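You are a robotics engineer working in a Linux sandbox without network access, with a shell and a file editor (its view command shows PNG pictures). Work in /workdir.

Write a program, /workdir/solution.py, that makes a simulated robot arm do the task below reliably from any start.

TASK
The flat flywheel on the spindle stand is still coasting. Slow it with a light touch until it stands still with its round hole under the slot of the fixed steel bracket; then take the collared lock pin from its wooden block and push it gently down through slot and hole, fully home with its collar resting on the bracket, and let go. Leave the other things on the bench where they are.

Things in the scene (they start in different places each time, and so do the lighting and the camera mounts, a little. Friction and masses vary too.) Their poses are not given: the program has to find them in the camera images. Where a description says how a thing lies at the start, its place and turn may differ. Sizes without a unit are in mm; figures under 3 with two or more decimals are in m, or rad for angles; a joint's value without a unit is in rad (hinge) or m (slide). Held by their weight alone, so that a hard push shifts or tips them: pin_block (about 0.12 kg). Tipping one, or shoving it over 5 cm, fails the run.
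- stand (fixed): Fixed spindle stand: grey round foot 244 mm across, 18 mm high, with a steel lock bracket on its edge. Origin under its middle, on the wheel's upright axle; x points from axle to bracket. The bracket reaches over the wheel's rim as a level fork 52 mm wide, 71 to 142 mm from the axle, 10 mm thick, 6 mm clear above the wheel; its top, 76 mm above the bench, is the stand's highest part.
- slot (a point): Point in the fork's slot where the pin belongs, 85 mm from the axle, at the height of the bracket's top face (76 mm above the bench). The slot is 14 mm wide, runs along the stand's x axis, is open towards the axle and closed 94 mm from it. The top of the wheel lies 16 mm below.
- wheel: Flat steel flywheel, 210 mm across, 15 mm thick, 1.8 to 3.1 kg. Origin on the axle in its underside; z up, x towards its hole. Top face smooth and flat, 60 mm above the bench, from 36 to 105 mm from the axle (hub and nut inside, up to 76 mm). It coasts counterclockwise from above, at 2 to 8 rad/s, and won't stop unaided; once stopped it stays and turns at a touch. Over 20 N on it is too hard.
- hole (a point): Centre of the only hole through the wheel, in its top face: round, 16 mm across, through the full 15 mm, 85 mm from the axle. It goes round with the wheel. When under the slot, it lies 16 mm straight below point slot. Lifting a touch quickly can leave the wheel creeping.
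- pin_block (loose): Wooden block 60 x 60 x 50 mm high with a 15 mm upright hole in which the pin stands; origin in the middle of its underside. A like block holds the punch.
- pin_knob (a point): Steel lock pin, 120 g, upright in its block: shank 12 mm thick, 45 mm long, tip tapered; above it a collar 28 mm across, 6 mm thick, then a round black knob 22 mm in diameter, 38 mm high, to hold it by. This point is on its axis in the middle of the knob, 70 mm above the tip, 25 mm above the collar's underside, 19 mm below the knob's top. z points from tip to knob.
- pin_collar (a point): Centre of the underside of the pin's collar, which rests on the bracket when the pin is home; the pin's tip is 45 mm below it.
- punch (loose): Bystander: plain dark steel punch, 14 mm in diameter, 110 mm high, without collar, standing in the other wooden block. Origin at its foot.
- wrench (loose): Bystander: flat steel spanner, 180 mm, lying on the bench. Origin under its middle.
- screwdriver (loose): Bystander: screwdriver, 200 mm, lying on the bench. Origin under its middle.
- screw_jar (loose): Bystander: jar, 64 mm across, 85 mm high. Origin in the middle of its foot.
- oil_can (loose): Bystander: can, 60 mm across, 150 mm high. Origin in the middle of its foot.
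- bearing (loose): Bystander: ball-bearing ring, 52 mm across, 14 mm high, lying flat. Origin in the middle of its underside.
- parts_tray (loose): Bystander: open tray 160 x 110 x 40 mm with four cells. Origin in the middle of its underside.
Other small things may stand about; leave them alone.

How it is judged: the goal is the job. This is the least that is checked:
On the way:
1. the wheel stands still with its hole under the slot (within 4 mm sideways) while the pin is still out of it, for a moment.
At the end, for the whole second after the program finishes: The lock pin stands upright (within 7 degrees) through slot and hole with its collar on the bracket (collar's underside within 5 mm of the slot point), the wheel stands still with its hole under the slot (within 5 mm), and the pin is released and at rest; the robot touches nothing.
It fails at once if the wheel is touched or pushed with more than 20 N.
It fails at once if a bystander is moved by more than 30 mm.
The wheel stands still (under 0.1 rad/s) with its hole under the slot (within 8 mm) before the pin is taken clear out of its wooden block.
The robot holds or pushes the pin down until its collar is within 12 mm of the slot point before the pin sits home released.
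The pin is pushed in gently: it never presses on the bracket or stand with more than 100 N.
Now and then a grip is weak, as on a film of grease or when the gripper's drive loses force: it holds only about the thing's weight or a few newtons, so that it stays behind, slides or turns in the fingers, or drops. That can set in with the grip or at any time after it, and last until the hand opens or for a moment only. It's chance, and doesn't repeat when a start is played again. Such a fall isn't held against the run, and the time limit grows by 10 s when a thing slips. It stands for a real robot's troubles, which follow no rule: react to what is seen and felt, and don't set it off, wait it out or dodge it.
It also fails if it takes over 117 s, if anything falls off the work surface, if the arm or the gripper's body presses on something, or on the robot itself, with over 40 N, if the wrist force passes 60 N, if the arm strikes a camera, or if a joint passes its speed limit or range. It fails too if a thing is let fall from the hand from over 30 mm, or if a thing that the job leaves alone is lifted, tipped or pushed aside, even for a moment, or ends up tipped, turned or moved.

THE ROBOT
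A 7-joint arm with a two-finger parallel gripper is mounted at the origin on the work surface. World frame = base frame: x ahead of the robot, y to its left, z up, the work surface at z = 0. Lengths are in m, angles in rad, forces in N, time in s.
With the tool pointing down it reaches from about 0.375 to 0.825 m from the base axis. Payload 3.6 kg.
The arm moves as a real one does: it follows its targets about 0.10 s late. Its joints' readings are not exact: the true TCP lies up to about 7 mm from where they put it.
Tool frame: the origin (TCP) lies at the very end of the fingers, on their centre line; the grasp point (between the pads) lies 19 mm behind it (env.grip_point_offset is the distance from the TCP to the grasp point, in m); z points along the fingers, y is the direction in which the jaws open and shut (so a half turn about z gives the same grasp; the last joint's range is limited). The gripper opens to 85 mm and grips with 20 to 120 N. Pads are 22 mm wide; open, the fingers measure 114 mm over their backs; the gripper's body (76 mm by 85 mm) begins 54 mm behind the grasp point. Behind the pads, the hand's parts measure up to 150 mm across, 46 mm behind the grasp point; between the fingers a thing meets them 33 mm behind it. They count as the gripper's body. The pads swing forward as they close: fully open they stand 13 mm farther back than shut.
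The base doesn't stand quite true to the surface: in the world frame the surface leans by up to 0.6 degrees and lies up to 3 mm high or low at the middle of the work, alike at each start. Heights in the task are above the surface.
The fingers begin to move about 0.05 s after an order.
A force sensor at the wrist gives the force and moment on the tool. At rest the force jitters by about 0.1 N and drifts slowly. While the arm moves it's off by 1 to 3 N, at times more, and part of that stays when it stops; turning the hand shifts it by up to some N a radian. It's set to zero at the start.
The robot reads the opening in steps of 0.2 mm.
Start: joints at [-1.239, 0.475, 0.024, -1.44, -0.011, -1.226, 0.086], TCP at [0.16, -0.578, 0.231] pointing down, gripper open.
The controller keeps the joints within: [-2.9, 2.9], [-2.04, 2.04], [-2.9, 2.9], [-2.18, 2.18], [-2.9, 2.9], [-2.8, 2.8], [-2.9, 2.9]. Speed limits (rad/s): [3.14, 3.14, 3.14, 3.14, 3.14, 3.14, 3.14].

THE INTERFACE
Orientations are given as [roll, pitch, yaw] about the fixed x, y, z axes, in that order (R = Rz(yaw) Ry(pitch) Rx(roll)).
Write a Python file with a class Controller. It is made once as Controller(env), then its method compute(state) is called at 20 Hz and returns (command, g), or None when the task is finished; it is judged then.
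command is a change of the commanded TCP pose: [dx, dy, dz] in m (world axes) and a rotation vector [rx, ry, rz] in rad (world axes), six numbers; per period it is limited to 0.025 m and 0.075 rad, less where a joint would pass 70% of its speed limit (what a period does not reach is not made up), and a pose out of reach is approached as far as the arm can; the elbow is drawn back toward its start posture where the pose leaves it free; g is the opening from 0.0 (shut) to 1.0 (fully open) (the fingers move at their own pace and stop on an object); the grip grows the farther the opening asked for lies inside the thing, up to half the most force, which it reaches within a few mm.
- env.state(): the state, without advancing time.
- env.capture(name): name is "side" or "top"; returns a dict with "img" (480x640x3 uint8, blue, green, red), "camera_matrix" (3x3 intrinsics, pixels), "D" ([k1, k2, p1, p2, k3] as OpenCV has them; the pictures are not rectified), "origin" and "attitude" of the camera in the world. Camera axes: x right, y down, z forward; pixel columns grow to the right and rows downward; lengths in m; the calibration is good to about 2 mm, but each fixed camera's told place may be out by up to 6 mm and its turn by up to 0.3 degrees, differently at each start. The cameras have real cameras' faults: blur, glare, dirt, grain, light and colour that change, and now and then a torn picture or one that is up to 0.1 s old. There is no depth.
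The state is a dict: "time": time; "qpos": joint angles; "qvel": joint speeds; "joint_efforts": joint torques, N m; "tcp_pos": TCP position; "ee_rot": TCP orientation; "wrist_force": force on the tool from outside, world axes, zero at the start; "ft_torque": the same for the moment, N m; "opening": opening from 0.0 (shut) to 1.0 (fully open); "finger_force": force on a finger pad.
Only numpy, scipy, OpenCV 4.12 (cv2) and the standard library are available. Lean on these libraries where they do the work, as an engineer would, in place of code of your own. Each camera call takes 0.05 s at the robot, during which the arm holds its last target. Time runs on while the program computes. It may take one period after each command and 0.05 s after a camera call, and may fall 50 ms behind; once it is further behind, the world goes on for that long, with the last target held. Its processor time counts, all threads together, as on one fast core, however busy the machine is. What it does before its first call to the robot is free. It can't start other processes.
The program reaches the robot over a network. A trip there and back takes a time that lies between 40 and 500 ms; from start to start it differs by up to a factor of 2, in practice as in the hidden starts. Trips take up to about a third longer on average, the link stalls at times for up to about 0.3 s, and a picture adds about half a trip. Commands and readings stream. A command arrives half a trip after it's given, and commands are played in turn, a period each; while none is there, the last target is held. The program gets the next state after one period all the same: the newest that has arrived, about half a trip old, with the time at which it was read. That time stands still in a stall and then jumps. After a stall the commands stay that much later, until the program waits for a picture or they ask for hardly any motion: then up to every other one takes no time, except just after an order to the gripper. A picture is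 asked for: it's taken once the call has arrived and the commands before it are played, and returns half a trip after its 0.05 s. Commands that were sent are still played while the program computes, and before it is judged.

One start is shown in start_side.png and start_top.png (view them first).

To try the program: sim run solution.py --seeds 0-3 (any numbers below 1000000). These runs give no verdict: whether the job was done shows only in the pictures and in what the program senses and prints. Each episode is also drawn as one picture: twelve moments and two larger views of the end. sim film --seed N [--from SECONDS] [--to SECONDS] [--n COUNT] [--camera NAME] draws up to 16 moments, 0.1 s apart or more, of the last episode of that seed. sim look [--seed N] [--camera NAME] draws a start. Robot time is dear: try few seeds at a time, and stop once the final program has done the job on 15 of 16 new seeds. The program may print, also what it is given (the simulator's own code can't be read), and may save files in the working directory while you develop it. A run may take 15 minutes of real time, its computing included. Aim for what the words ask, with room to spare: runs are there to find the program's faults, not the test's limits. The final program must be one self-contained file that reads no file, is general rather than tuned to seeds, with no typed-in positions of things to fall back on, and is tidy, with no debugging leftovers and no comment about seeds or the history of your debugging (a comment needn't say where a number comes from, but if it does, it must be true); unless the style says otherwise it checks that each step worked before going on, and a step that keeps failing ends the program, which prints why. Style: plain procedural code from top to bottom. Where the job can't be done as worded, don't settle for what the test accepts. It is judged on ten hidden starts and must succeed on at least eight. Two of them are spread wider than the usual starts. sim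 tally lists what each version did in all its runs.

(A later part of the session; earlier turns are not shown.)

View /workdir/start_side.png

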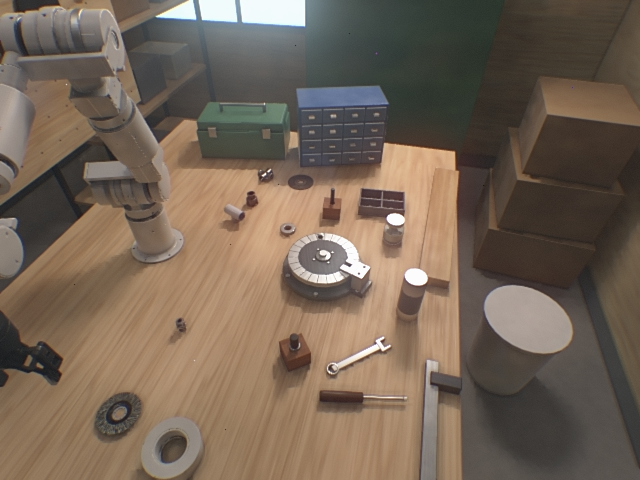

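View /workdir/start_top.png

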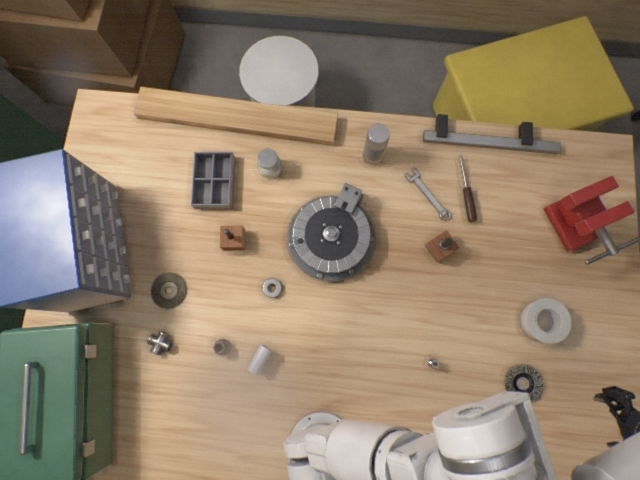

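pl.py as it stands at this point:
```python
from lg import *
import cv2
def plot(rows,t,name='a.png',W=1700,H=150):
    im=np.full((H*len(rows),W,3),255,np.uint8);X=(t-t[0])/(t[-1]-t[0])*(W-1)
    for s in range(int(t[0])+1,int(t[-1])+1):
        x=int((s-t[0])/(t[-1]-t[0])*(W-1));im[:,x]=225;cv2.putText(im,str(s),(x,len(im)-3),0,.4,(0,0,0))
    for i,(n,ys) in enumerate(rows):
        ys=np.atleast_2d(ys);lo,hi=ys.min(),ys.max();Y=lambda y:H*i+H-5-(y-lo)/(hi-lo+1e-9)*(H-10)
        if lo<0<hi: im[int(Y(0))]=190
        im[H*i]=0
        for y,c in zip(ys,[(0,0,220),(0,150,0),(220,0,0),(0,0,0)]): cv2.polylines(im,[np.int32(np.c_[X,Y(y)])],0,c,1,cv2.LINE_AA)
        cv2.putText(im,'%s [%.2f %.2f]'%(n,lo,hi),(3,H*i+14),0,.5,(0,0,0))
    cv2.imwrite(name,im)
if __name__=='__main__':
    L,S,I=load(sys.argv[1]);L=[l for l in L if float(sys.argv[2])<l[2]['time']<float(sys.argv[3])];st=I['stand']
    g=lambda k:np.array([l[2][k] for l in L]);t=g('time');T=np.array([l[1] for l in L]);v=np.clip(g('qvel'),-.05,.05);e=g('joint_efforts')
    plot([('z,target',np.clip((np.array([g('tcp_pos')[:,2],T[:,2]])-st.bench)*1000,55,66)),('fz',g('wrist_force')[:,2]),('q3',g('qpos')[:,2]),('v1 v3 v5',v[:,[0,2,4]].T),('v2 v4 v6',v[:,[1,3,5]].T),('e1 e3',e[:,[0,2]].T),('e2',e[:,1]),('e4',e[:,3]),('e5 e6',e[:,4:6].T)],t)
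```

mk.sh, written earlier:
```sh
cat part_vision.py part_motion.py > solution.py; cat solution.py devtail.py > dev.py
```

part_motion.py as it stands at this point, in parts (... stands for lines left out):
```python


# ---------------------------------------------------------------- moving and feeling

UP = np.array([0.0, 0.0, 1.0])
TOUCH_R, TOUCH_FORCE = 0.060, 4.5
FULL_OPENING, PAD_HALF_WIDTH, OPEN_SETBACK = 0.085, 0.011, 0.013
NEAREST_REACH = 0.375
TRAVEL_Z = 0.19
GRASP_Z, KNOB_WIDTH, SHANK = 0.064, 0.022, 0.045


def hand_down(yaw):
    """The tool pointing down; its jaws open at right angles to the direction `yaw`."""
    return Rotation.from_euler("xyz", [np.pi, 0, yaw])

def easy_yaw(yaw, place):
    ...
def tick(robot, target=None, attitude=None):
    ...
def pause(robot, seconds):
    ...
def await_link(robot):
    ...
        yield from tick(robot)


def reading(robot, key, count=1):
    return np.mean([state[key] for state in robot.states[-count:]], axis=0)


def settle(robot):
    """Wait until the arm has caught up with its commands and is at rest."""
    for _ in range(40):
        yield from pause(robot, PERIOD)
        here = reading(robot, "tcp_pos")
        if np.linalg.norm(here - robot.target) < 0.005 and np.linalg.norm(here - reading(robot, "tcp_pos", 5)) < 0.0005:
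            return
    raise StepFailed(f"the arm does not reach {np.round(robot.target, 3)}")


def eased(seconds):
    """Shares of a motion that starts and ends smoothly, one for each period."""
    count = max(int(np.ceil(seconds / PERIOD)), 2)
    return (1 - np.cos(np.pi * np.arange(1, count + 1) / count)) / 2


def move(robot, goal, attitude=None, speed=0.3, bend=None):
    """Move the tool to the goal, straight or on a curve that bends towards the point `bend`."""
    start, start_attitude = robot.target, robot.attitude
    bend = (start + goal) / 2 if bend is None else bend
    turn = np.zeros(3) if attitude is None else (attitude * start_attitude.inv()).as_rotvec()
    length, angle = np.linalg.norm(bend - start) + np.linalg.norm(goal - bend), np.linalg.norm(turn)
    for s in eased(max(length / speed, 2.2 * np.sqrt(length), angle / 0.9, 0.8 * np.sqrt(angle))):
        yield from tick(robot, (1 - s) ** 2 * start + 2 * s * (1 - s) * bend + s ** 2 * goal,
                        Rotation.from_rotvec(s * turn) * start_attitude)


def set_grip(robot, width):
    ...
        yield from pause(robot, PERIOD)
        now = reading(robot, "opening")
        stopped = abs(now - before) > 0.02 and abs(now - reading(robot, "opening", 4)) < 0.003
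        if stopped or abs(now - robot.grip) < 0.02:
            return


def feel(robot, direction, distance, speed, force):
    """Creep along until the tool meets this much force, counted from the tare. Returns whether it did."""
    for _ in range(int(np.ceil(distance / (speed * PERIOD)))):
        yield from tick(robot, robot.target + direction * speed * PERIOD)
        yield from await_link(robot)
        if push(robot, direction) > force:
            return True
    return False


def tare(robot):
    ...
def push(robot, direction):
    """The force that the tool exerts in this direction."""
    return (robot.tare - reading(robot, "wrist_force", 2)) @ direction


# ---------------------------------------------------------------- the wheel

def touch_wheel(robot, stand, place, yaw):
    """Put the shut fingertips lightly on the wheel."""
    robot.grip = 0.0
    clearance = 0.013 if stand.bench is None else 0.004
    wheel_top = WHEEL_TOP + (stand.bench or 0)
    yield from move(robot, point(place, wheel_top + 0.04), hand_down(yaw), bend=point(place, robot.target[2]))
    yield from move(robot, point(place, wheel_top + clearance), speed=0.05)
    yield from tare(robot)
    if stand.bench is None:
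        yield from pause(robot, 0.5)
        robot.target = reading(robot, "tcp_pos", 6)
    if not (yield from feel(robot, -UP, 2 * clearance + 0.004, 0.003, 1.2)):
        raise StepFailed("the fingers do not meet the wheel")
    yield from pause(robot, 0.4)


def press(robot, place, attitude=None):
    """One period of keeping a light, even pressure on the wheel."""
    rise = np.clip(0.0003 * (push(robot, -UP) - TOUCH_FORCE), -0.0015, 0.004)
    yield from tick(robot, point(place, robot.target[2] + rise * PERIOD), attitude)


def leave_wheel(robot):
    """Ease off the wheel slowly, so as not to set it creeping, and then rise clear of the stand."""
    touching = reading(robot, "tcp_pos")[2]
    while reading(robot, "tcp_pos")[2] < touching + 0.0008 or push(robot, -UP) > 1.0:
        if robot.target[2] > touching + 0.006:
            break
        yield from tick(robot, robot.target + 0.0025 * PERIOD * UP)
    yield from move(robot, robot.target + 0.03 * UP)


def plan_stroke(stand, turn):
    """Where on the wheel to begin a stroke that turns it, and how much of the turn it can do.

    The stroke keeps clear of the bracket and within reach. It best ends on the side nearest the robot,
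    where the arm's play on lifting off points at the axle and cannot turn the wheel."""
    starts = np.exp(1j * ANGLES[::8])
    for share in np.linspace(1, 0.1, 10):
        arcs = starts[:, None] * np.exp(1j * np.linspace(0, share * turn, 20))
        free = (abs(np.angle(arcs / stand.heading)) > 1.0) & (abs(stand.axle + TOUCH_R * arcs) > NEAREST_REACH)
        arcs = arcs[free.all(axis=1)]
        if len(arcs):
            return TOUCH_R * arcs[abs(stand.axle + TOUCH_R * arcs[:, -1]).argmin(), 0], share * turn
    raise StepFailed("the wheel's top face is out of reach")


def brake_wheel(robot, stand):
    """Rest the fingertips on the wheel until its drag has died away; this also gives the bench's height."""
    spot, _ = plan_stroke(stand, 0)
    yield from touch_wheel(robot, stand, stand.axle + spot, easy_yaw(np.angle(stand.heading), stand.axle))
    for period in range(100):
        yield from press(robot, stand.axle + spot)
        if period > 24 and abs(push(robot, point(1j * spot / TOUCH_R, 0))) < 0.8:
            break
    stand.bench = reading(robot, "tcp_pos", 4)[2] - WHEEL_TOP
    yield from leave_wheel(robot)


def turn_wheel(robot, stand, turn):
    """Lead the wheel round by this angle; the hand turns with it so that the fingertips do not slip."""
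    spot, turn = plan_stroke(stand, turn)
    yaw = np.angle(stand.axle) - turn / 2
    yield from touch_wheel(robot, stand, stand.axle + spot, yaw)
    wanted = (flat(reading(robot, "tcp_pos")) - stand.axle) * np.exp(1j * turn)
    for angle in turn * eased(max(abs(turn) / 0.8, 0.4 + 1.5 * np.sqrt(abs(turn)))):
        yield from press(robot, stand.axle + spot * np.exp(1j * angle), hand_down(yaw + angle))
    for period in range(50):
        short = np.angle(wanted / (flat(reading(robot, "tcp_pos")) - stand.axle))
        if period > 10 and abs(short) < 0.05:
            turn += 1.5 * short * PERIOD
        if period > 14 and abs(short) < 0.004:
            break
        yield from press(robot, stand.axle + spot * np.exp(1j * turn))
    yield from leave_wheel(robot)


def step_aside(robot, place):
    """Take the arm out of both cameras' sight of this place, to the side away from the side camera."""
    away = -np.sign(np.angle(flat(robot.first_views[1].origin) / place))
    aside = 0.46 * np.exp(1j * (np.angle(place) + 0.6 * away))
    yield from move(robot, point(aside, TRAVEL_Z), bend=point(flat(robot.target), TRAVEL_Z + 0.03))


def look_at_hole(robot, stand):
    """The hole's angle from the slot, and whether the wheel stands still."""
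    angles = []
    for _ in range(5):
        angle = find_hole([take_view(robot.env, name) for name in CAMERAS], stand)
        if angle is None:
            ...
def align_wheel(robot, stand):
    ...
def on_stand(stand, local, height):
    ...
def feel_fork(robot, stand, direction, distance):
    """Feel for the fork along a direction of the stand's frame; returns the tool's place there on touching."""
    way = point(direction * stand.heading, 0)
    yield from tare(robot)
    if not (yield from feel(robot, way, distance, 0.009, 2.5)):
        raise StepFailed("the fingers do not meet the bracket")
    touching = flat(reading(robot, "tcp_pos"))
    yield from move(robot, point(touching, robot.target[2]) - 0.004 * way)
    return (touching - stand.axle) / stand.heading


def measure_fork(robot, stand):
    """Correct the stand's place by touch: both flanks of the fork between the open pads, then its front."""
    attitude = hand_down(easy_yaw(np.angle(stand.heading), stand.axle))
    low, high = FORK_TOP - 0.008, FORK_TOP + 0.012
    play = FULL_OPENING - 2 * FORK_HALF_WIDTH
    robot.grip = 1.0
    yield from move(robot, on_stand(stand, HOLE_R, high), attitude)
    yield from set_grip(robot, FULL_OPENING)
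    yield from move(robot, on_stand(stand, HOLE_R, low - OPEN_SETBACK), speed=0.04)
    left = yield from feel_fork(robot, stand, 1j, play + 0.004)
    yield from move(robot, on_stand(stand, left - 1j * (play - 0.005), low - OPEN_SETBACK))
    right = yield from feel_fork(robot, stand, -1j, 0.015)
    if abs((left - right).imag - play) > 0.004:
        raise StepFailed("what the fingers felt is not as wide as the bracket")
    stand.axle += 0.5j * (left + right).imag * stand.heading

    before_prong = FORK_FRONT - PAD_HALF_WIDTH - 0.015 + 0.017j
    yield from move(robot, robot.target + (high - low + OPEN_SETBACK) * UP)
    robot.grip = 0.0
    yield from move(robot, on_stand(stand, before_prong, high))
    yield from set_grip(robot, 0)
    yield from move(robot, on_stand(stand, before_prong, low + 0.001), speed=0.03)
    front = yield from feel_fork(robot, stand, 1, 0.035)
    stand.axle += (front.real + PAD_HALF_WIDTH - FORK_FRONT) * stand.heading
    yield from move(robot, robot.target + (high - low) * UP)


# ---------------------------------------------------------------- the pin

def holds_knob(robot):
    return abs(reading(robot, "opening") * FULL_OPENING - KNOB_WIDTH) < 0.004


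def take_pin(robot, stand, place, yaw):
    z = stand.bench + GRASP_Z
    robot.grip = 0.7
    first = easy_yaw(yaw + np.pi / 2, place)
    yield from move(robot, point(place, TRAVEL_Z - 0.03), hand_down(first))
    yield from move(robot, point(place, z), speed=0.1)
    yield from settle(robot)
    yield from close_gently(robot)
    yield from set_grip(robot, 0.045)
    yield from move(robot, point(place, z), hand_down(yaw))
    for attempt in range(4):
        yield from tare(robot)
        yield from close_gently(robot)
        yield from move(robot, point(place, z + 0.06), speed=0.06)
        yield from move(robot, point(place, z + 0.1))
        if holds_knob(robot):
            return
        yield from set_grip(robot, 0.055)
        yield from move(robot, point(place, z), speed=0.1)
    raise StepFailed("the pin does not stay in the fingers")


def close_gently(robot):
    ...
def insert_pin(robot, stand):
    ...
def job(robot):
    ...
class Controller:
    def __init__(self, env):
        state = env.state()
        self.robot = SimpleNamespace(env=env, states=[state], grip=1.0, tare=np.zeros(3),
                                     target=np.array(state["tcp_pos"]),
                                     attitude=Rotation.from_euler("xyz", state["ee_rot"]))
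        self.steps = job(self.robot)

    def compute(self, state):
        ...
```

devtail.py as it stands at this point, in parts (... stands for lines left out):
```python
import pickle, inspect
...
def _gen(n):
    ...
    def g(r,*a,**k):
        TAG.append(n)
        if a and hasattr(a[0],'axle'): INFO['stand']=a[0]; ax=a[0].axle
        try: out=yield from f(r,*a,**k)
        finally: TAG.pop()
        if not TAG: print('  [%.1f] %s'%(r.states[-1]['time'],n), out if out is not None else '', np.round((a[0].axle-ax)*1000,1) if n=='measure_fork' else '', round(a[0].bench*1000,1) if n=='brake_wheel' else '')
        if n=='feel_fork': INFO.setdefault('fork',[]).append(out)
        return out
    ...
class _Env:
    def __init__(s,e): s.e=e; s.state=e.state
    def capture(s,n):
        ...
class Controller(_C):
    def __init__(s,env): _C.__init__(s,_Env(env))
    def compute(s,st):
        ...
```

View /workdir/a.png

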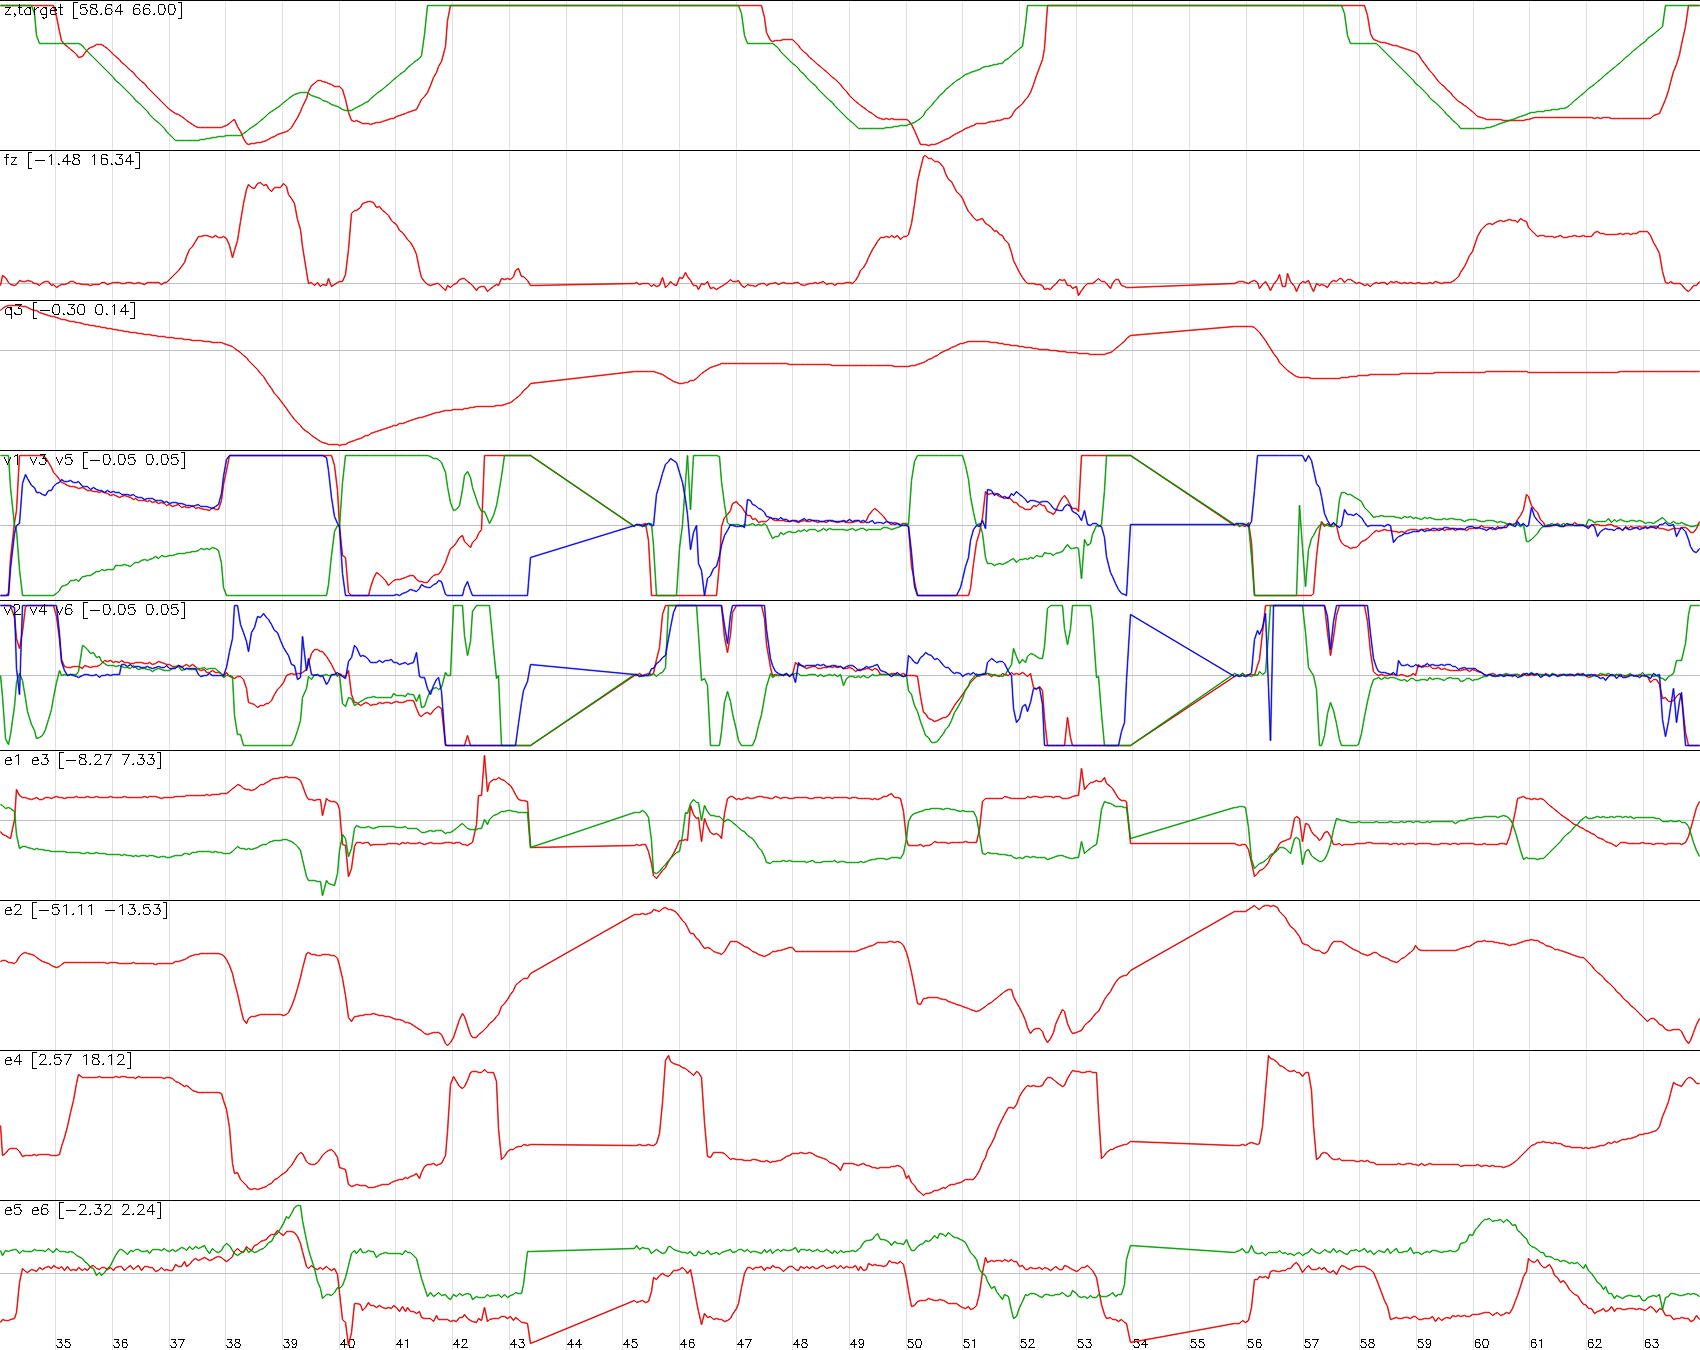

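```bash
cd /workdir; python3 - <<'E'
s=open('part_motion.py').read()
def rep(a,b,new):
    global s
    i=s.index(a);j=s.index(b,i);s=s[:i]+new+s[j:]
s=s.replace("TOUCH_R, TOUCH_FORCE = 0.060, 4.5","TOUCH_R, TOUCH_FORCES = 0.054, (3.5, 7.0)").replace("NEAREST_REACH = 0.375\n","")
s=s.replace("GRASP_Z, KNOB_WIDTH, SHANK = 0.064, 0.022, 0.045","GRASP_Z, CARRY_Z = 0.064, 0.162\nKNOB_WIDTH, SHANK, HEAD = 0.022, 0.045, 0.044")
rep("def settle(","def eased",'''def settle(robot):
    """Wait until the arm is at rest on its target, making up any motion that it has missed."""
    goal = robot.target
    for _ in range(3):
        for _ in range(30):
            yield from pause(robot, PERIOD)
            here = reading(robot, "tcp_pos")
            if np.linalg.norm(here - goal) < 0.004 and np.linalg.norm(here - reading(robot, "tcp_pos", 5)) < 0.0005:
                return
        robot.target = here
        yield from move(robot, goal)
    raise StepFailed(f"the arm does not reach {np.round(goal, 3)}")


''')
rep("    length, angle = np.linalg","        yield from tick(robot, (1 - s)",'''    length = 2 * max(np.linalg.norm(bend - start), np.linalg.norm(goal - bend))
    angle = np.linalg.norm(turn - UP * np.angle(flat(goal) / flat(start)))
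    way = np.linalg.norm(bend - start) + np.linalg.norm(goal - bend)
    for s in eased(max((length + way) / 2 / speed, 2.2 * np.sqrt(way), angle / 1.1, 0.8 * np.sqrt(angle),
                       np.linalg.norm(turn) / 0.9)):
''')
s=s.replace("speed=0.3, bend","speed=0.28, bend")
rep("def touch_wheel","def leave_wheel",'''def touch_wheel(robot, stand, place, doubt):
    """Put the shut fingertips lightly on the wheel, whose height is known to within `doubt`.

    They come in at a slant, away from the base, so that the joints already run as they will in a stroke."""
    robot.grip = 0.0
    slant = point(0.5 * place / abs(place), -1)
    spot = point(place, stand.bench + WHEEL_TOP)
    above = spot - 0.04 * slant
    yield from move(robot, above, stand.hand, bend=point(flat(above + robot.target) / 2, robot.target[2]))
    yield from move(robot, spot - doubt * slant, speed=0.06)
    yield from tare(robot)
    if not (yield from feel(robot, slant, 2 * doubt + 0.004, 0.003, 1.2, along=-UP)):
        raise StepFailed("the fingers do not meet the wheel")
    yield from pause(robot, 0.2)


def press(robot, place):
    """One period of keeping a light pressure on the wheel."""
    force = push(robot, -UP)
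    rise = np.clip(0.0005 * (force - np.clip(force, *TOUCH_FORCES)), -0.002, 0.005)
    yield from tick(robot, point(place, robot.target[2] + rise * PERIOD))


''')
s=s.replace("def feel(robot, direction, distance, speed, force):","def feel(robot, direction, distance, speed, force, along=None):").replace("if push(robot, direction) > force:","if push(robot, direction if along is None else along) > force:")
rep("def plan_stroke","def step_aside",'''def brake_wheel(robot, stand):
    """Rest the fingertips on the wheel until its drag has died away; this also gives the bench's height."""
    outward = stand.axle / abs(stand.axle)
    spots = BRAKE_R * outward * np.exp(1j * ANGLES)
    spots = spots[abs(np.angle(spots / stand.heading)) > 1.3]
    spot = spots[abs(abs(stand.axle + spots) - NEAR_REACH).argmin()]
    yield from touch_wheel(robot, stand, stand.axle + spot, 0.012)
    for period in range(100):
        yield from press(robot, flat(robot.target))
        if period > 24 and abs(push(robot, point(1j * spot / BRAKE_R, 0))) < 1.0:
            break
    stand.bench = reading(robot, "tcp_pos", 4)[2] - WHEEL_TOP
    yield from leave_wheel(robot)


def turn_wheel(robot, stand, turn):
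    """Lead the wheel round by this angle, along the lane between the hub and the fork.

    A shoulder joint that reverses sticks for a moment, which presses the fingers down or lifts them off.
    So the stroke only ever leads away from the base. It ends straight beyond the axle, where the arm's
    play on lifting off points at the axle and cannot turn the wheel."""
    end = TOUCH_R * stand.axle / abs(stand.axle)
    yield from touch_wheel(robot, stand, stand.axle + end * np.exp(-1j * turn), 0.004)
    spot = flat(robot.target) - stand.axle
    wanted = (flat(reading(robot, "tcp_pos")) - stand.axle) * np.exp(1j * turn)
    for angle in turn * eased(max(abs(turn) / 0.7, 0.4 + 1.8 * np.sqrt(abs(turn)))):
        yield from press(robot, stand.axle + spot * np.exp(1j * angle))
    for period in range(40):
        short = np.angle(wanted / (flat(reading(robot, "tcp_pos")) - stand.axle))
        if period > 10:
            if abs(short) < 0.006 or abs(turn) > 0.5:
                break
            turn += 1.2 * np.clip(short, -0.03, 0.03) * PERIOD
        yield from press(robot, stand.axle + spot * np.exp(1j * turn))
    yield from leave_wheel(robot)


''')
s=s.replace("TRAVEL_Z = 0.19","TRAVEL_Z, NEAR_REACH, BRAKE_R = 0.19, 0.39, 0.064")
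s=s.replace("bend=point(flat(robot.target), TRAVEL_Z + 0.03))","bend=point(0.7 * flat(robot.target) + 0.3 * aside, TRAVEL_Z + 0.03))")
s=s.replace("    attitude = hand_down(easy_yaw(np.angle(stand.heading), stand.axle))\n","").replace("on_stand(stand, HOLE_R, high), attitude)","on_stand(stand, HOLE_R, high), stand.hand)")
rep("def take_pin","class Controller",'''def while_holding(robot, steps):
    """Do the steps for as long as the knob stays between the fingers. Returns whether it did."""
    for command in steps:
        yield command
        if not holds_knob(robot):
            return False
    return True


def grip_knob(robot):
    """Close the fingers slowly. Returns whether they found the knob."""
    while robot.grip * FULL_OPENING > KNOB_WIDTH - 0.010:
        robot.grip -= 0.025
        yield from tick(robot)
    yield from pause(robot, 0.5)
    return holds_knob(robot)


def centre_pin(robot, stand, block):
    """Pinch the knob crosswise to the final grasp, so that it will sit in the middle of the pads."""
    robot.grip = 0.65
    crosswise = hand_down(easy_yaw(np.angle(stand.heading) + np.pi / 2, block))
    yield from move(robot, point(block, stand.bench + 0.14), crosswise)
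    yield from move(robot, point(block, stand.bench + GRASP_Z), speed=0.09)
    yield from settle(robot)
    found = yield from grip_knob(robot)
    yield from set_grip(robot, 0.045)
    if found:
        yield from move(robot, robot.target, stand.hand)
    return found


def draw_pin(robot, stand, block):
    """Draw the pin out of its block, gripping anew if it stays behind. Returns whether it is in the hand."""
    for _ in range(3):
        yield from move(robot, point(block, stand.bench + GRASP_Z), speed=0.05)
        yield from settle(robot)
        if not (yield from grip_knob(robot)):
            return False
        if (yield from while_holding(robot, move(robot, point(block, stand.bench + CARRY_Z), speed=0.07))):
            return True
        if reading(robot, "tcp_pos")[2] > stand.bench + GRASP_Z + SHANK + 0.02:
            return False
        print("The pin stayed in its block; gripping again.")
        yield from set_grip(robot, 0.045)
    raise StepFailed("the pin keeps slipping back into its block")


def lower_pin(robot, stand, aim):
    """Lower the pin over a place, giving way to side forces, until it meets something or is lost.
    Returns how far the hand then is above where the collar should seat."""
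    home = stand.bench + FORK_TOP + GRASP_Z - BLOCK_TOP
    at_wheel = SHANK - (FORK_TOP - WHEEL_TOP)
    heights = [0.003, 0.007, at_wheel - 0.012, at_wheel - 0.008, at_wheel + 0.003, at_wheel + 0.006, SHANK, SHANK + 0.006]
    speeds = [0.004, 0.010, 0.010, 0.004, 0.004, 0.009, 0.009, 0.015]
    while robot.target[2] > home - 0.012 and push(robot, -UP) < 3.5 and holds_knob(robot):
        side = -push(robot, np.array([1, 1j, 0]))
        if abs(side) > 1.5:
            drift = 0.002 * side / abs(side)
            aim += drift * PERIOD
        else:
            drift = 0.6 * (aim - flat(reading(robot, "tcp_pos")))
        yield from tick(robot, robot.target + PERIOD * point(drift, -np.interp(robot.target[2] - home, heights, speeds)))
        yield from await_link(robot)
    return reading(robot, "tcp_pos")[2] - home


def insert_pin(robot, stand):
    """Carry the pin to the slot and push it home. Returns False if it is lost before it is over the slot."""
    carry = move(robot, on_stand(stand, HOLE_R, CARRY_Z), speed=0.22, bend=on_stand(stand, 0, CARRY_Z))
    if not (yield from while_holding(robot, carry)):
        return False
    for offset in (0, -0.002, 0.002, -0.001 + 0.002j, -0.001 - 0.002j):
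        aim = flat(on_stand(stand, HOLE_R + offset, 0))
        yield from move(robot, point(aim, robot.target[2]))
        yield from tare(robot)
        short = yield from lower_pin(robot, stand, aim)
        print(f"The hand stopped {1000 * short:.1f} mm above the pin's seat.")
        if not holds_knob(robot) or short < 0.019:
            return True
        yield from move(robot, robot.target + 0.012 * UP)
    raise StepFailed("the pin does not go through slot and hole")


def press_home(robot, stand):
    """Let go and press lightly on the knob's top. Returns whether that stands at the height it has when home."""
    yield from set_grip(robot, 0.045)
    yield from move(robot, point(flat(robot.target), max(robot.target[2], stand.bench + FORK_TOP + HEAD + 0.007)), speed=0.06)
    yield from move(robot, on_stand(stand, HOLE_R, robot.target[2] - stand.bench))
    yield from set_grip(robot, 0)
    yield from tare(robot)
    top = stand.bench + FORK_TOP + HEAD
    met = yield from feel(robot, -UP, robot.target[2] - top + 0.008, 0.007, 3.0)
    proud = reading(robot, "tcp_pos")[2] - top
    print(f"Knob's top felt: {met}, {1000 * proud:.1f} mm from its height when home.")
    yield from move(robot, robot.target + 0.04 * UP)
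    return met and abs(proud) < 0.003


def survey(robot):
    """Find the stand and the block that holds the pin."""
    for _ in range(4):
        robot.first_views = views = [take_view(robot.env, name, 3) for name in CAMERAS]
        stand = find_stand(views)
        block = stand and find_pin(views, stand, block_candidates(views, stand, 5))
        if block is not None:
            stand.bench, stand.hand = 0.0, hand_down(easy_yaw(np.angle(stand.heading), stand.axle))
            return stand, block
    raise StepFailed("the stand and the pin cannot both be made out")


def job(robot):
    stand, block = survey(robot)
    from_axle = block - stand.axle
    yield from brake_wheel(robot, stand)
    yield from measure_fork(robot, stand)
    block = stand.axle + from_axle
    yield from align_wheel(robot, stand)
    if ((yield from centre_pin(robot, stand, block)) and (yield from draw_pin(robot, stand, block))
            and (yield from insert_pin(robot, stand)) and (yield from press_home(robot, stand))):
        print("The pin is home.")
    yield from move(robot, point(flat(robot.target), TRAVEL_Z))
    yield from move(robot, robot.start)
    print(look_at_hole(robot, stand))


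''')
s=s.replace('target=np.array(state["tcp_pos"]),','start=np.array(state["tcp_pos"]), target=np.array(state["tcp_pos"]),')
s=s.replace('''    yield from tare(robot)
    if not (yield from feel(robot, slant''','''    yield from tare(robot)
    if not robot.in_step:
        yield from pause(robot, 0.6)
        robot.target, robot.in_step = reading(robot, "tcp_pos", 4), True
    if not (yield from feel(robot, slant''').replace("grip=1.0, tare","in_step=False, grip=1.0, tare")
open('part_motion.py','w').write(s)
d=open('devtail.py').read()
d=d.replace("        if n=='feel_fork'","""        if n in('turn_wheel','brake_wheel','lower_pin'):
            F=np.array([l[2]['wrist_force']-l[4] for l in LOG[k0:] if 'press' in l[0] or 'lower' in l[0] or l[0].endswith('leave_wheel')]+[np.zeros(3)]);P=[(l[2]['wrist_force']-l[4])[2] for l in LOG[k0:] if 'press' in l[0]]+[9]
            print('     %s %.1fs Fmax %.1f side %.1f Fmin %.1f grip %.0f'%(n,r.states[-1]['time']-LOG[max(k0-1,0)][2]['time'],np.linalg.norm(F,axis=1).max(),np.hypot(F[:,0],F[:,1]).max(),min(P),r.states[-1]['finger_force']))
        if n=='feel_fork'""").replace("TAG.append(n)\n","TAG.append(n);k0=len(LOG)\n")
open('devtail.py','w').write(d)
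E
sh mk.sh; time sim run dev.py --seeds 1-4
```

```text
seed 1: stopped at 117.01 s: out of time (117.01 s, 1.43 s of it while the program computed)
  peaks (forces smoothed over 0.04 s; joint_speed as a share of its limit): {'wrist_N': 14.52, 'joint_speed': 0.69}
  printed:
    key 0.27712
      [17.2] brake_wheel   -3.2
         brake_wheel 17.2s Fmax 7.2 side 2.9 Fmin 4.5 grip 0
      [28.7] measure_fork  (0.2-5.5j) 
    hole -117.2 mm from the slot, wheel still
         turn_wheel 10.5s Fmax 11.3 side 3.2 Fmin 1.6 grip 0
    hole 8.9 mm from the slot, wheel still
         turn_wheel 11.0s Fmax 9.7 side 4.5 Fmin 5.8 grip 0
    hole -9.6 mm from the slot, wheel still
         turn_wheel 11.3s Fmax 8.1 side 3.1 Fmin 5.4 grip 0
    hole 3.3 mm from the slot, wheel still
         turn_wheel 11.0s Fmax 9.8 side 6.2 Fmin 4.8 grip 0
    hole -7.8 mm from the slot, wheel still
         turn_wheel 11.1s Fmax 8.2 side 3.2 Fmin 4.7 grip 0
    hole 3.0 mm from the slot, wheel still
         turn_wheel 11.0s Fmax 10.5 side 6.5 Fmin 5.5 grip 0
    hole -10.2 mm from the slot, wheel still
         turn_wheel 11.2s Fmax 7.9 side 3.2 Fmin 5.4 grip 0
seed 2: ran (77.2 s, 0.84 s of it while the program computed)
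  peaks (forces smoothed over 0.04 s; joint_speed as a share of its limit): {'wrist_N': 16.19, 'joint_speed': 0.58}
  printed:
    key 0.27494
      [16.8] brake_wheel   -3.9
         brake_wheel 16.8s Fmax 8.5 side 3.1 Fmin 4.0 grip 0
      [28.2] measure_fork  (-7.7-4.9j) 
    hole 2.2 mm from the slot, wheel still
         turn_wheel 10.4s Fmax 9.9 side 5.8 Fmin 4.9 grip 0
    hole 0.0 mm from the slot, wheel still
      [42.0] align_wheel   
      [51.2] centre_pin True  
      [54.1] draw_pin True  
         lower_pin 10.0s Fmax 4.0 side 0.7 Fmin 9.0 grip 59
    The hand stopped -1.2 mm above the pin's seat.
      [67.2] insert_pin True  
    Knob's top felt: True, -0.2 mm from its height when home.
      [71.1] press_home True  
    The pin is home.
      [71.6] move   
      [74.0] move   
    (np.float64(0.0), True)
seed 3: ran (110.02 s, 1.48 s of it while the program computed)
  peaks (forces smoothed over 0.04 s; joint_speed as a share of its limit): {'wrist_N': 16.69, 'joint_speed': 0.43}
  printed:
    key 0.30448
      [17.7] brake_wheel   -4.3
         brake_wheel 17.7s Fmax 7.5 side 3.1 Fmin 3.0 grip 0
      [29.5] measure_fork  (-4.5-1.7j) 
    hole -233.5 mm from the slot, wheel still
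         turn_wheel 13.4s Fmax 12.4 side 4.9 Fmin -0.4 grip 0
    hole 9.3 mm from the slot, wheel still
         turn_wheel 11.9s Fmax 9.3 side 4.3 Fmin 5.2 grip 0
    hole -56.0 mm from the slot, wheel moving
         turn_wheel 12.2s Fmax 8.9 side 3.0 Fmin 5.3 grip 0
    hole 0.7 mm from the slot, wheel still
      [74.1] align_wheel   
      [82.9] centre_pin True  
      [85.9] draw_pin True  
         lower_pin 10.5s Fmax 3.5 side 0.7 Fmin 9.0 grip 59
    The hand stopped -1.7 mm above the pin's seat.
      [99.4] insert_pin True  
    Knob's top felt: True, -0.4 mm from its height when home.
      [103.6] press_home True  
    The pin is home.
      [104.1] move   
      [106.8] move   
    (np.float64(-0.015271630954949877), True)
seed 4: ran (114.88 s, 1.33 s of it while the program computed)
  peaks (forces smoothed over 0.04 s; joint_speed as a share of its limit): {'wrist_N': 16.9, 'joint_speed': 0.41}
  printed:
    key 0.29266
      [15.7] brake_wheel   -3.3
         brake_wheel 15.7s Fmax 7.7 side 3.0 Fmin 4.8 grip 0
      [27.8] measure_fork  (0.2-2j) 
    hole -70.1 mm from the slot, wheel still
         turn_wheel 10.7s Fmax 10.4 side 2.5 Fmin 5.5 grip 0
    hole 9.1 mm from the slot, wheel still
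         turn_wheel 11.5s Fmax 8.0 side 3.2 Fmin 5.3 grip 0
    hole -37.5 mm from the slot, wheel moving
         turn_wheel 12.9s Fmax 10.9 side 2.8 Fmin 6.1 grip 0
    hole 8.2 mm from the slot, wheel still
         turn_wheel 11.5s Fmax 8.6 side 3.9 Fmin 5.5 grip 0
    hole -0.4 mm from the slot, wheel still
      [82.0] align_wheel   
      [90.4] centre_pin True  
      [93.3] draw_pin True  
         lower_pin 9.7s Fmax 3.7 side 0.5 Fmin 9.0 grip 59
    The hand stopped -0.2 mm above the pin's seat.
      [105.8] insert_pin True  
    Knob's top felt: True, -0.1 mm from its height when home.
      [109.5] press_home True  
    The pin is home.
      [109.9] move   
      [112.0] move   
    (np.float64(0.01745329251994332), True)
seed 1 drawn, picture: /workdir/pics/film_32_1.png
seed 2 drawn, picture: /workdir/pics/film_32_2.png
seed 3 drawn, picture: /workdir/pics/film_32_3.png
seed 4 drawn, picture: /workdir/pics/film_32_4.png
4 run

real	5m37.096s
user	0m0.043s
sys	0m0.019s
```

```bash
cd /workdir; cat > lo.py <<'E'
from pl import *
from itertools import groupby
rows=[];n0=0;R=[]
for k in sys.argv[1:]:
    L,S,I=load(k);st=I['stand'];u=st.axle/abs(st.axle)
    idx=[i for i in range(1,len(L)) if L[i][0].endswith('turn_wheel/leave_wheel') and not 'leave' in L[i-1][0]]
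    for i in idx: R+=[(l,st,u) for l in L[i-45:i+50]]
g=lambda f:np.array([f(*r) for r in R])
loc=lambda p,st,u:(p[0]+1j*p[1]-st.axle)/u*1000
p=g(lambda l,s,u:loc(l[2]['tcp_pos'],s,u));T=g(lambda l,s,u:loc(l[1],s,u));F=g(lambda l,s,u:(l[2]['wrist_force']-l[4])@[1,1j,0]/u)
e=g(lambda l,s,u:l[2]['joint_efforts'])
plot([('tang',np.clip([p.imag,T.imag],-3,3)),('rad',np.clip([p.real,T.real],50,58)),('z',np.clip(g(lambda l,s,u:[l[2]['tcp_pos'][2]-s.bench,l[1][2]-s.bench]).T*1000,58,65)),
 ('fz ft fr',[g(lambda l,s,u:(l[2]['wrist_force']-l[4])[2]),F.imag,F.real]),('v1 3 5',np.clip(g(lambda l,s,u:l[2]['qvel'][[0,2,4]]).T,-.03,.03)),('e1 e3',e[:,[0,2]].T),('e5 6 7',e[:,4:].T),('e2 e4',(e[:,[1,3]]-e[:,[1,3]].mean(0)).T)],np.arange(len(R))*.05,W=1900)
E
python3 lo.py 0.29266 0.30448
```

View /workdir/a.png

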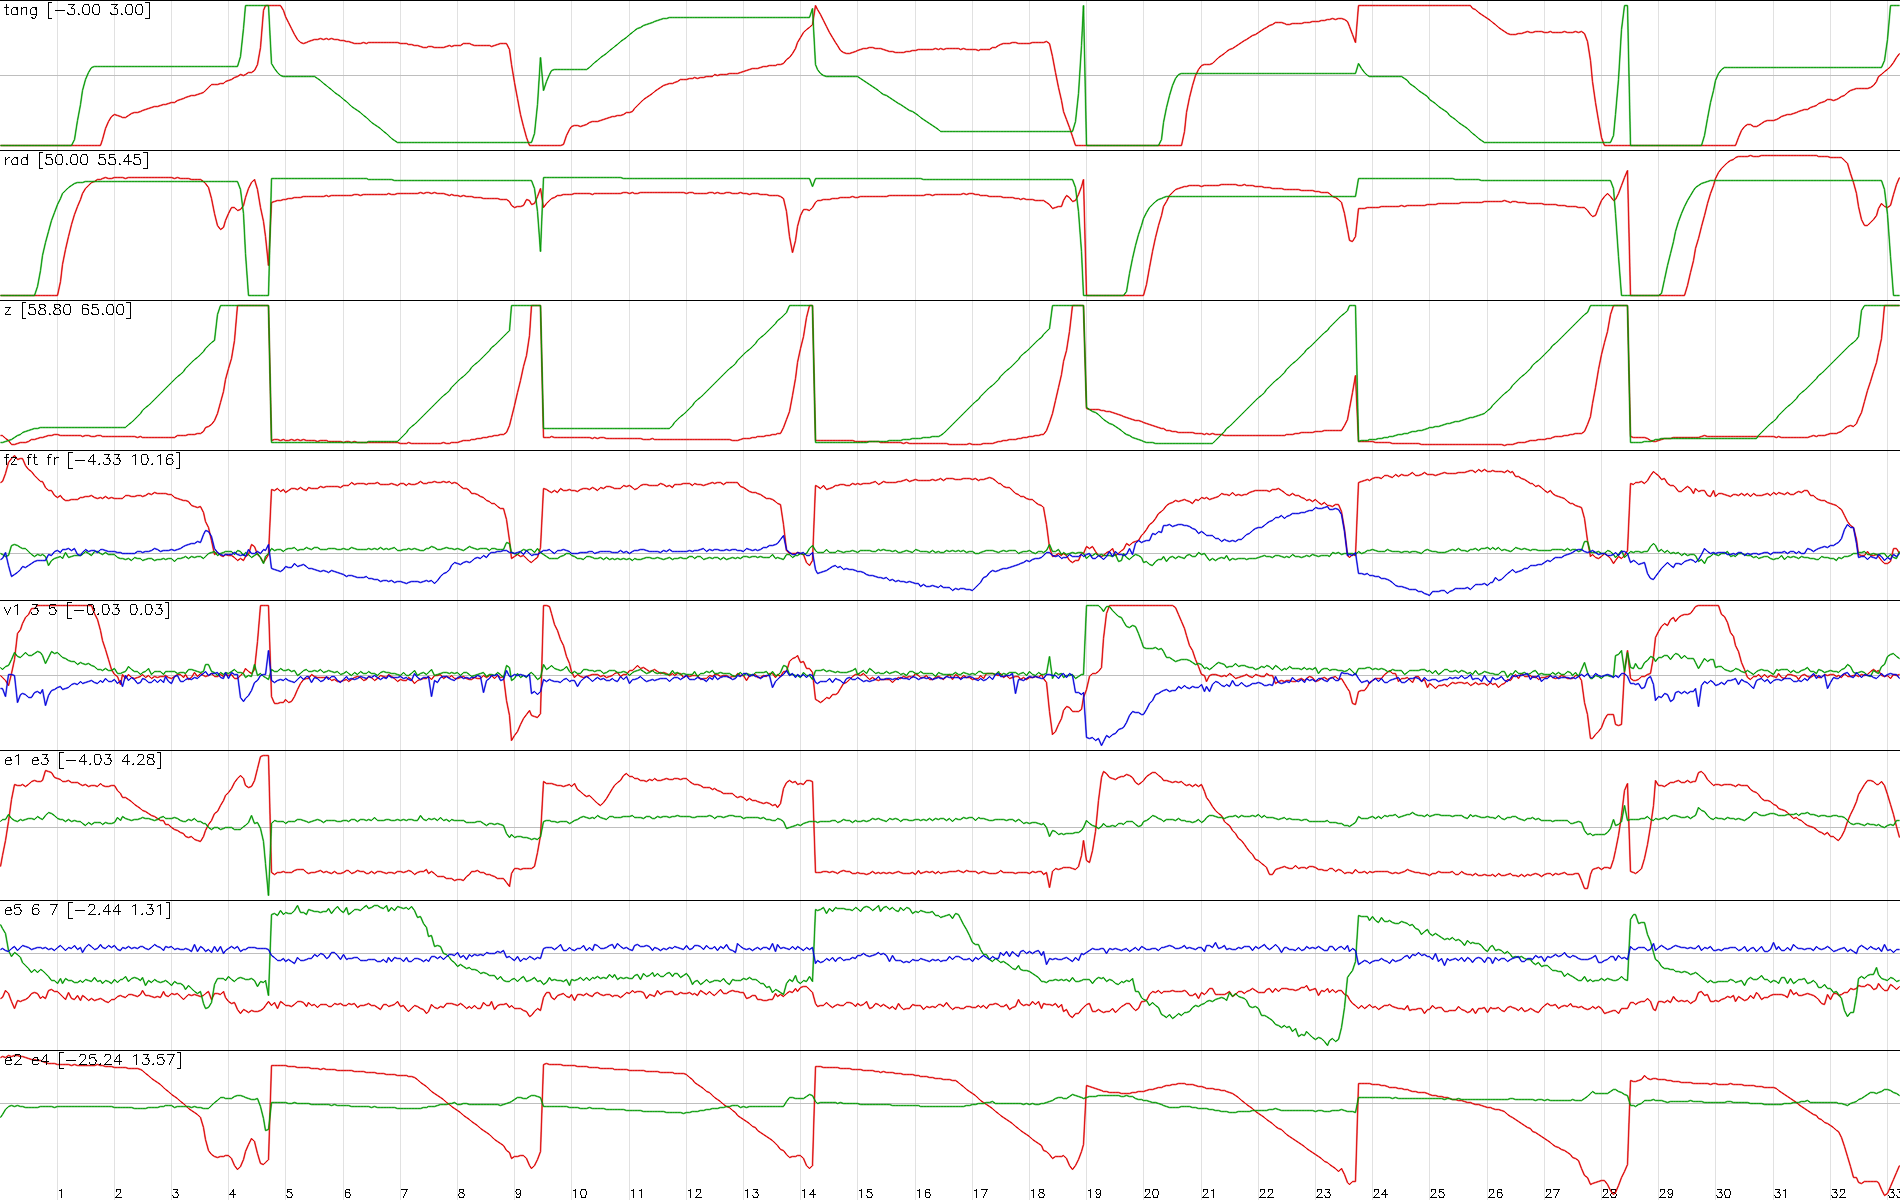

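```bash
cd /workdir; python3 - <<'E'
s=open('part_motion.py').read()
def rep(a,b,new):
    global s
    i=s.index(a);j=s.index(b,i);s=s[:i]+new+s[j:]
s=s.replace("TOUCH_R, TOUCH_FORCES = 0.054, (3.5, 7.0)","TOUCH_R, TOUCH_FORCES = 0.054, (2.6, 3.6)")
rep("    if not (yield from feel(robot, slant","def brake_wheel",'''    if not (yield from feel(robot, slant, 2 * doubt + 0.004, speed, 0.7, along=-UP)):
        raise StepFailed("the fingers do not meet the wheel")
    yield from pause(robot, 0.2)


def press(robot, place):
    """One period of keeping a light pressure on the wheel."""
    force = push(robot, -UP)
    rise = 0.00025 * (force - np.clip(force, *TOUCH_FORCES)) + 0.0007 * max(force - 10, 0)
    yield from tick(robot, point(place, robot.target[2] + rise * PERIOD))


def leave_wheel(robot):
    """Ease off the wheel slowly, so as not to set it creeping, and then rise clear of the stand."""
    touching = reading(robot, "tcp_pos")[2]
    while reading(robot, "tcp_pos")[2] < touching + 0.0004 or push(robot, -UP) > 1.0:
        if robot.target[2] > touching + 0.006:
            break
        speed = 0.003 if push(robot, -UP) > 5 else 0.0012
        yield from tick(robot, robot.target + speed * PERIOD * UP)
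    yield from move(robot, robot.target + 0.03 * UP)


''')
s=s.replace("place, doubt):","place, doubt, speed):").replace("spot, 0.012)","spot, 0.012, 0.003)").replace("turn), 0.004)","turn), 0.003, 0.0012)")
open('part_motion.py','w').write(s)
E
sh mk.sh; cat > exp.py <<'E'
def job(robot):
    stand, block = survey(robot)
    yield from brake_wheel(robot, stand)
    yield from measure_fork(robot, stand)
    last=None
    for turn in (-.1,.04,-2.6,-.04,1.2,.12,None):
        yield from step_aside(robot, stand.axle)
        a,still=look_at_hole(robot,stand)
        if last is not None: print('ERR %.1f'%(85*wrap(a-last)),still)
        if turn is None: return
        last=a+turn; print('turn',turn*85)
        yield from turn_wheel(robot,stand,turn)
E
cat dev.py exp.py > dev2.py; sim run dev2.py --seeds 3-4 | grep -v '\] '; python3 lo.py 0.30448
```

View /workdir/a.png

```text
seed 3: stopped at 117.01 s: out of time (117.01 s, 1.43 s of it while the program computed)
  peaks (forces smoothed over 0.04 s; joint_speed as a share of its limit): {'wrist_N': 16.46, 'joint_speed': 0.26}
  printed:
    key 0.30448
         brake_wheel 17.2s Fmax 7.0 side 2.8 Fmin 2.4 grip 0
    turn -8.5
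         turn_wheel 12.2s Fmax 5.4 side 2.9 Fmin 2.1 grip 0
    ERR -0.0 True
    turn 3.4
         turn_wheel 11.5s Fmax 5.4 side 3.4 Fmin 2.4 grip 0
    ERR 0.7 True
    turn -221.0
         turn_wheel 13.5s Fmax 7.6 side 4.0 Fmin -0.2 grip 0
    ERR 3.3 True
    turn -3.4
         turn_wheel 11.5s Fmax 5.9 side 3.6 Fmin 2.2 grip 0
    ERR -0.3 True
    turn 102.0
         turn_wheel 12.9s Fmax 9.1 side 2.6 Fmin -0.3 grip 0
    ERR -100.9 False
    turn 10.2
         turn_wheel 13.4s Fmax 5.5 side 2.4 Fmin 2.2 grip 0
seed 4: ran (109.24 s, 1.2 s of it while the program computed)
  peaks (forces smoothed over 0.04 s; joint_speed as a share of its limit): {'wrist_N': 12.28, 'joint_speed': 0.3}
  printed:
    key 0.29266
         brake_wheel 15.4s Fmax 6.0 side 2.8 Fmin 3.5 grip 0
    turn -8.5
         turn_wheel 10.9s Fmax 4.3 side 1.7 Fmin 2.2 grip 0
    ERR -0.4 True
    turn 3.4
         turn_wheel 10.8s Fmax 4.6 side 2.5 Fmin 2.1 grip 0
    ERR 1.8 True
    turn -221.0
         turn_wheel 12.6s Fmax 5.9 side 3.6 Fmin 0.0 grip 0
    ERR -4.9 True
    turn -3.4
         turn_wheel 10.7s Fmax 4.7 side 2.3 Fmin 2.3 grip 0
    ERR -0.7 True
    turn 102.0
         turn_wheel 12.0s Fmax 9.9 side 2.2 Fmin -0.3 grip 0
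    ERR -92.0 False
    turn 10.2
         turn_wheel 11.5s Fmax 4.9 side 1.8 Fmin 1.8 grip 0
    ERR -218.1 True
seed 3 drawn, picture: /workdir/pics/film_34_3.png
seed 4 drawn, picture: /workdir/pics/film_34_4.png
2 run
```

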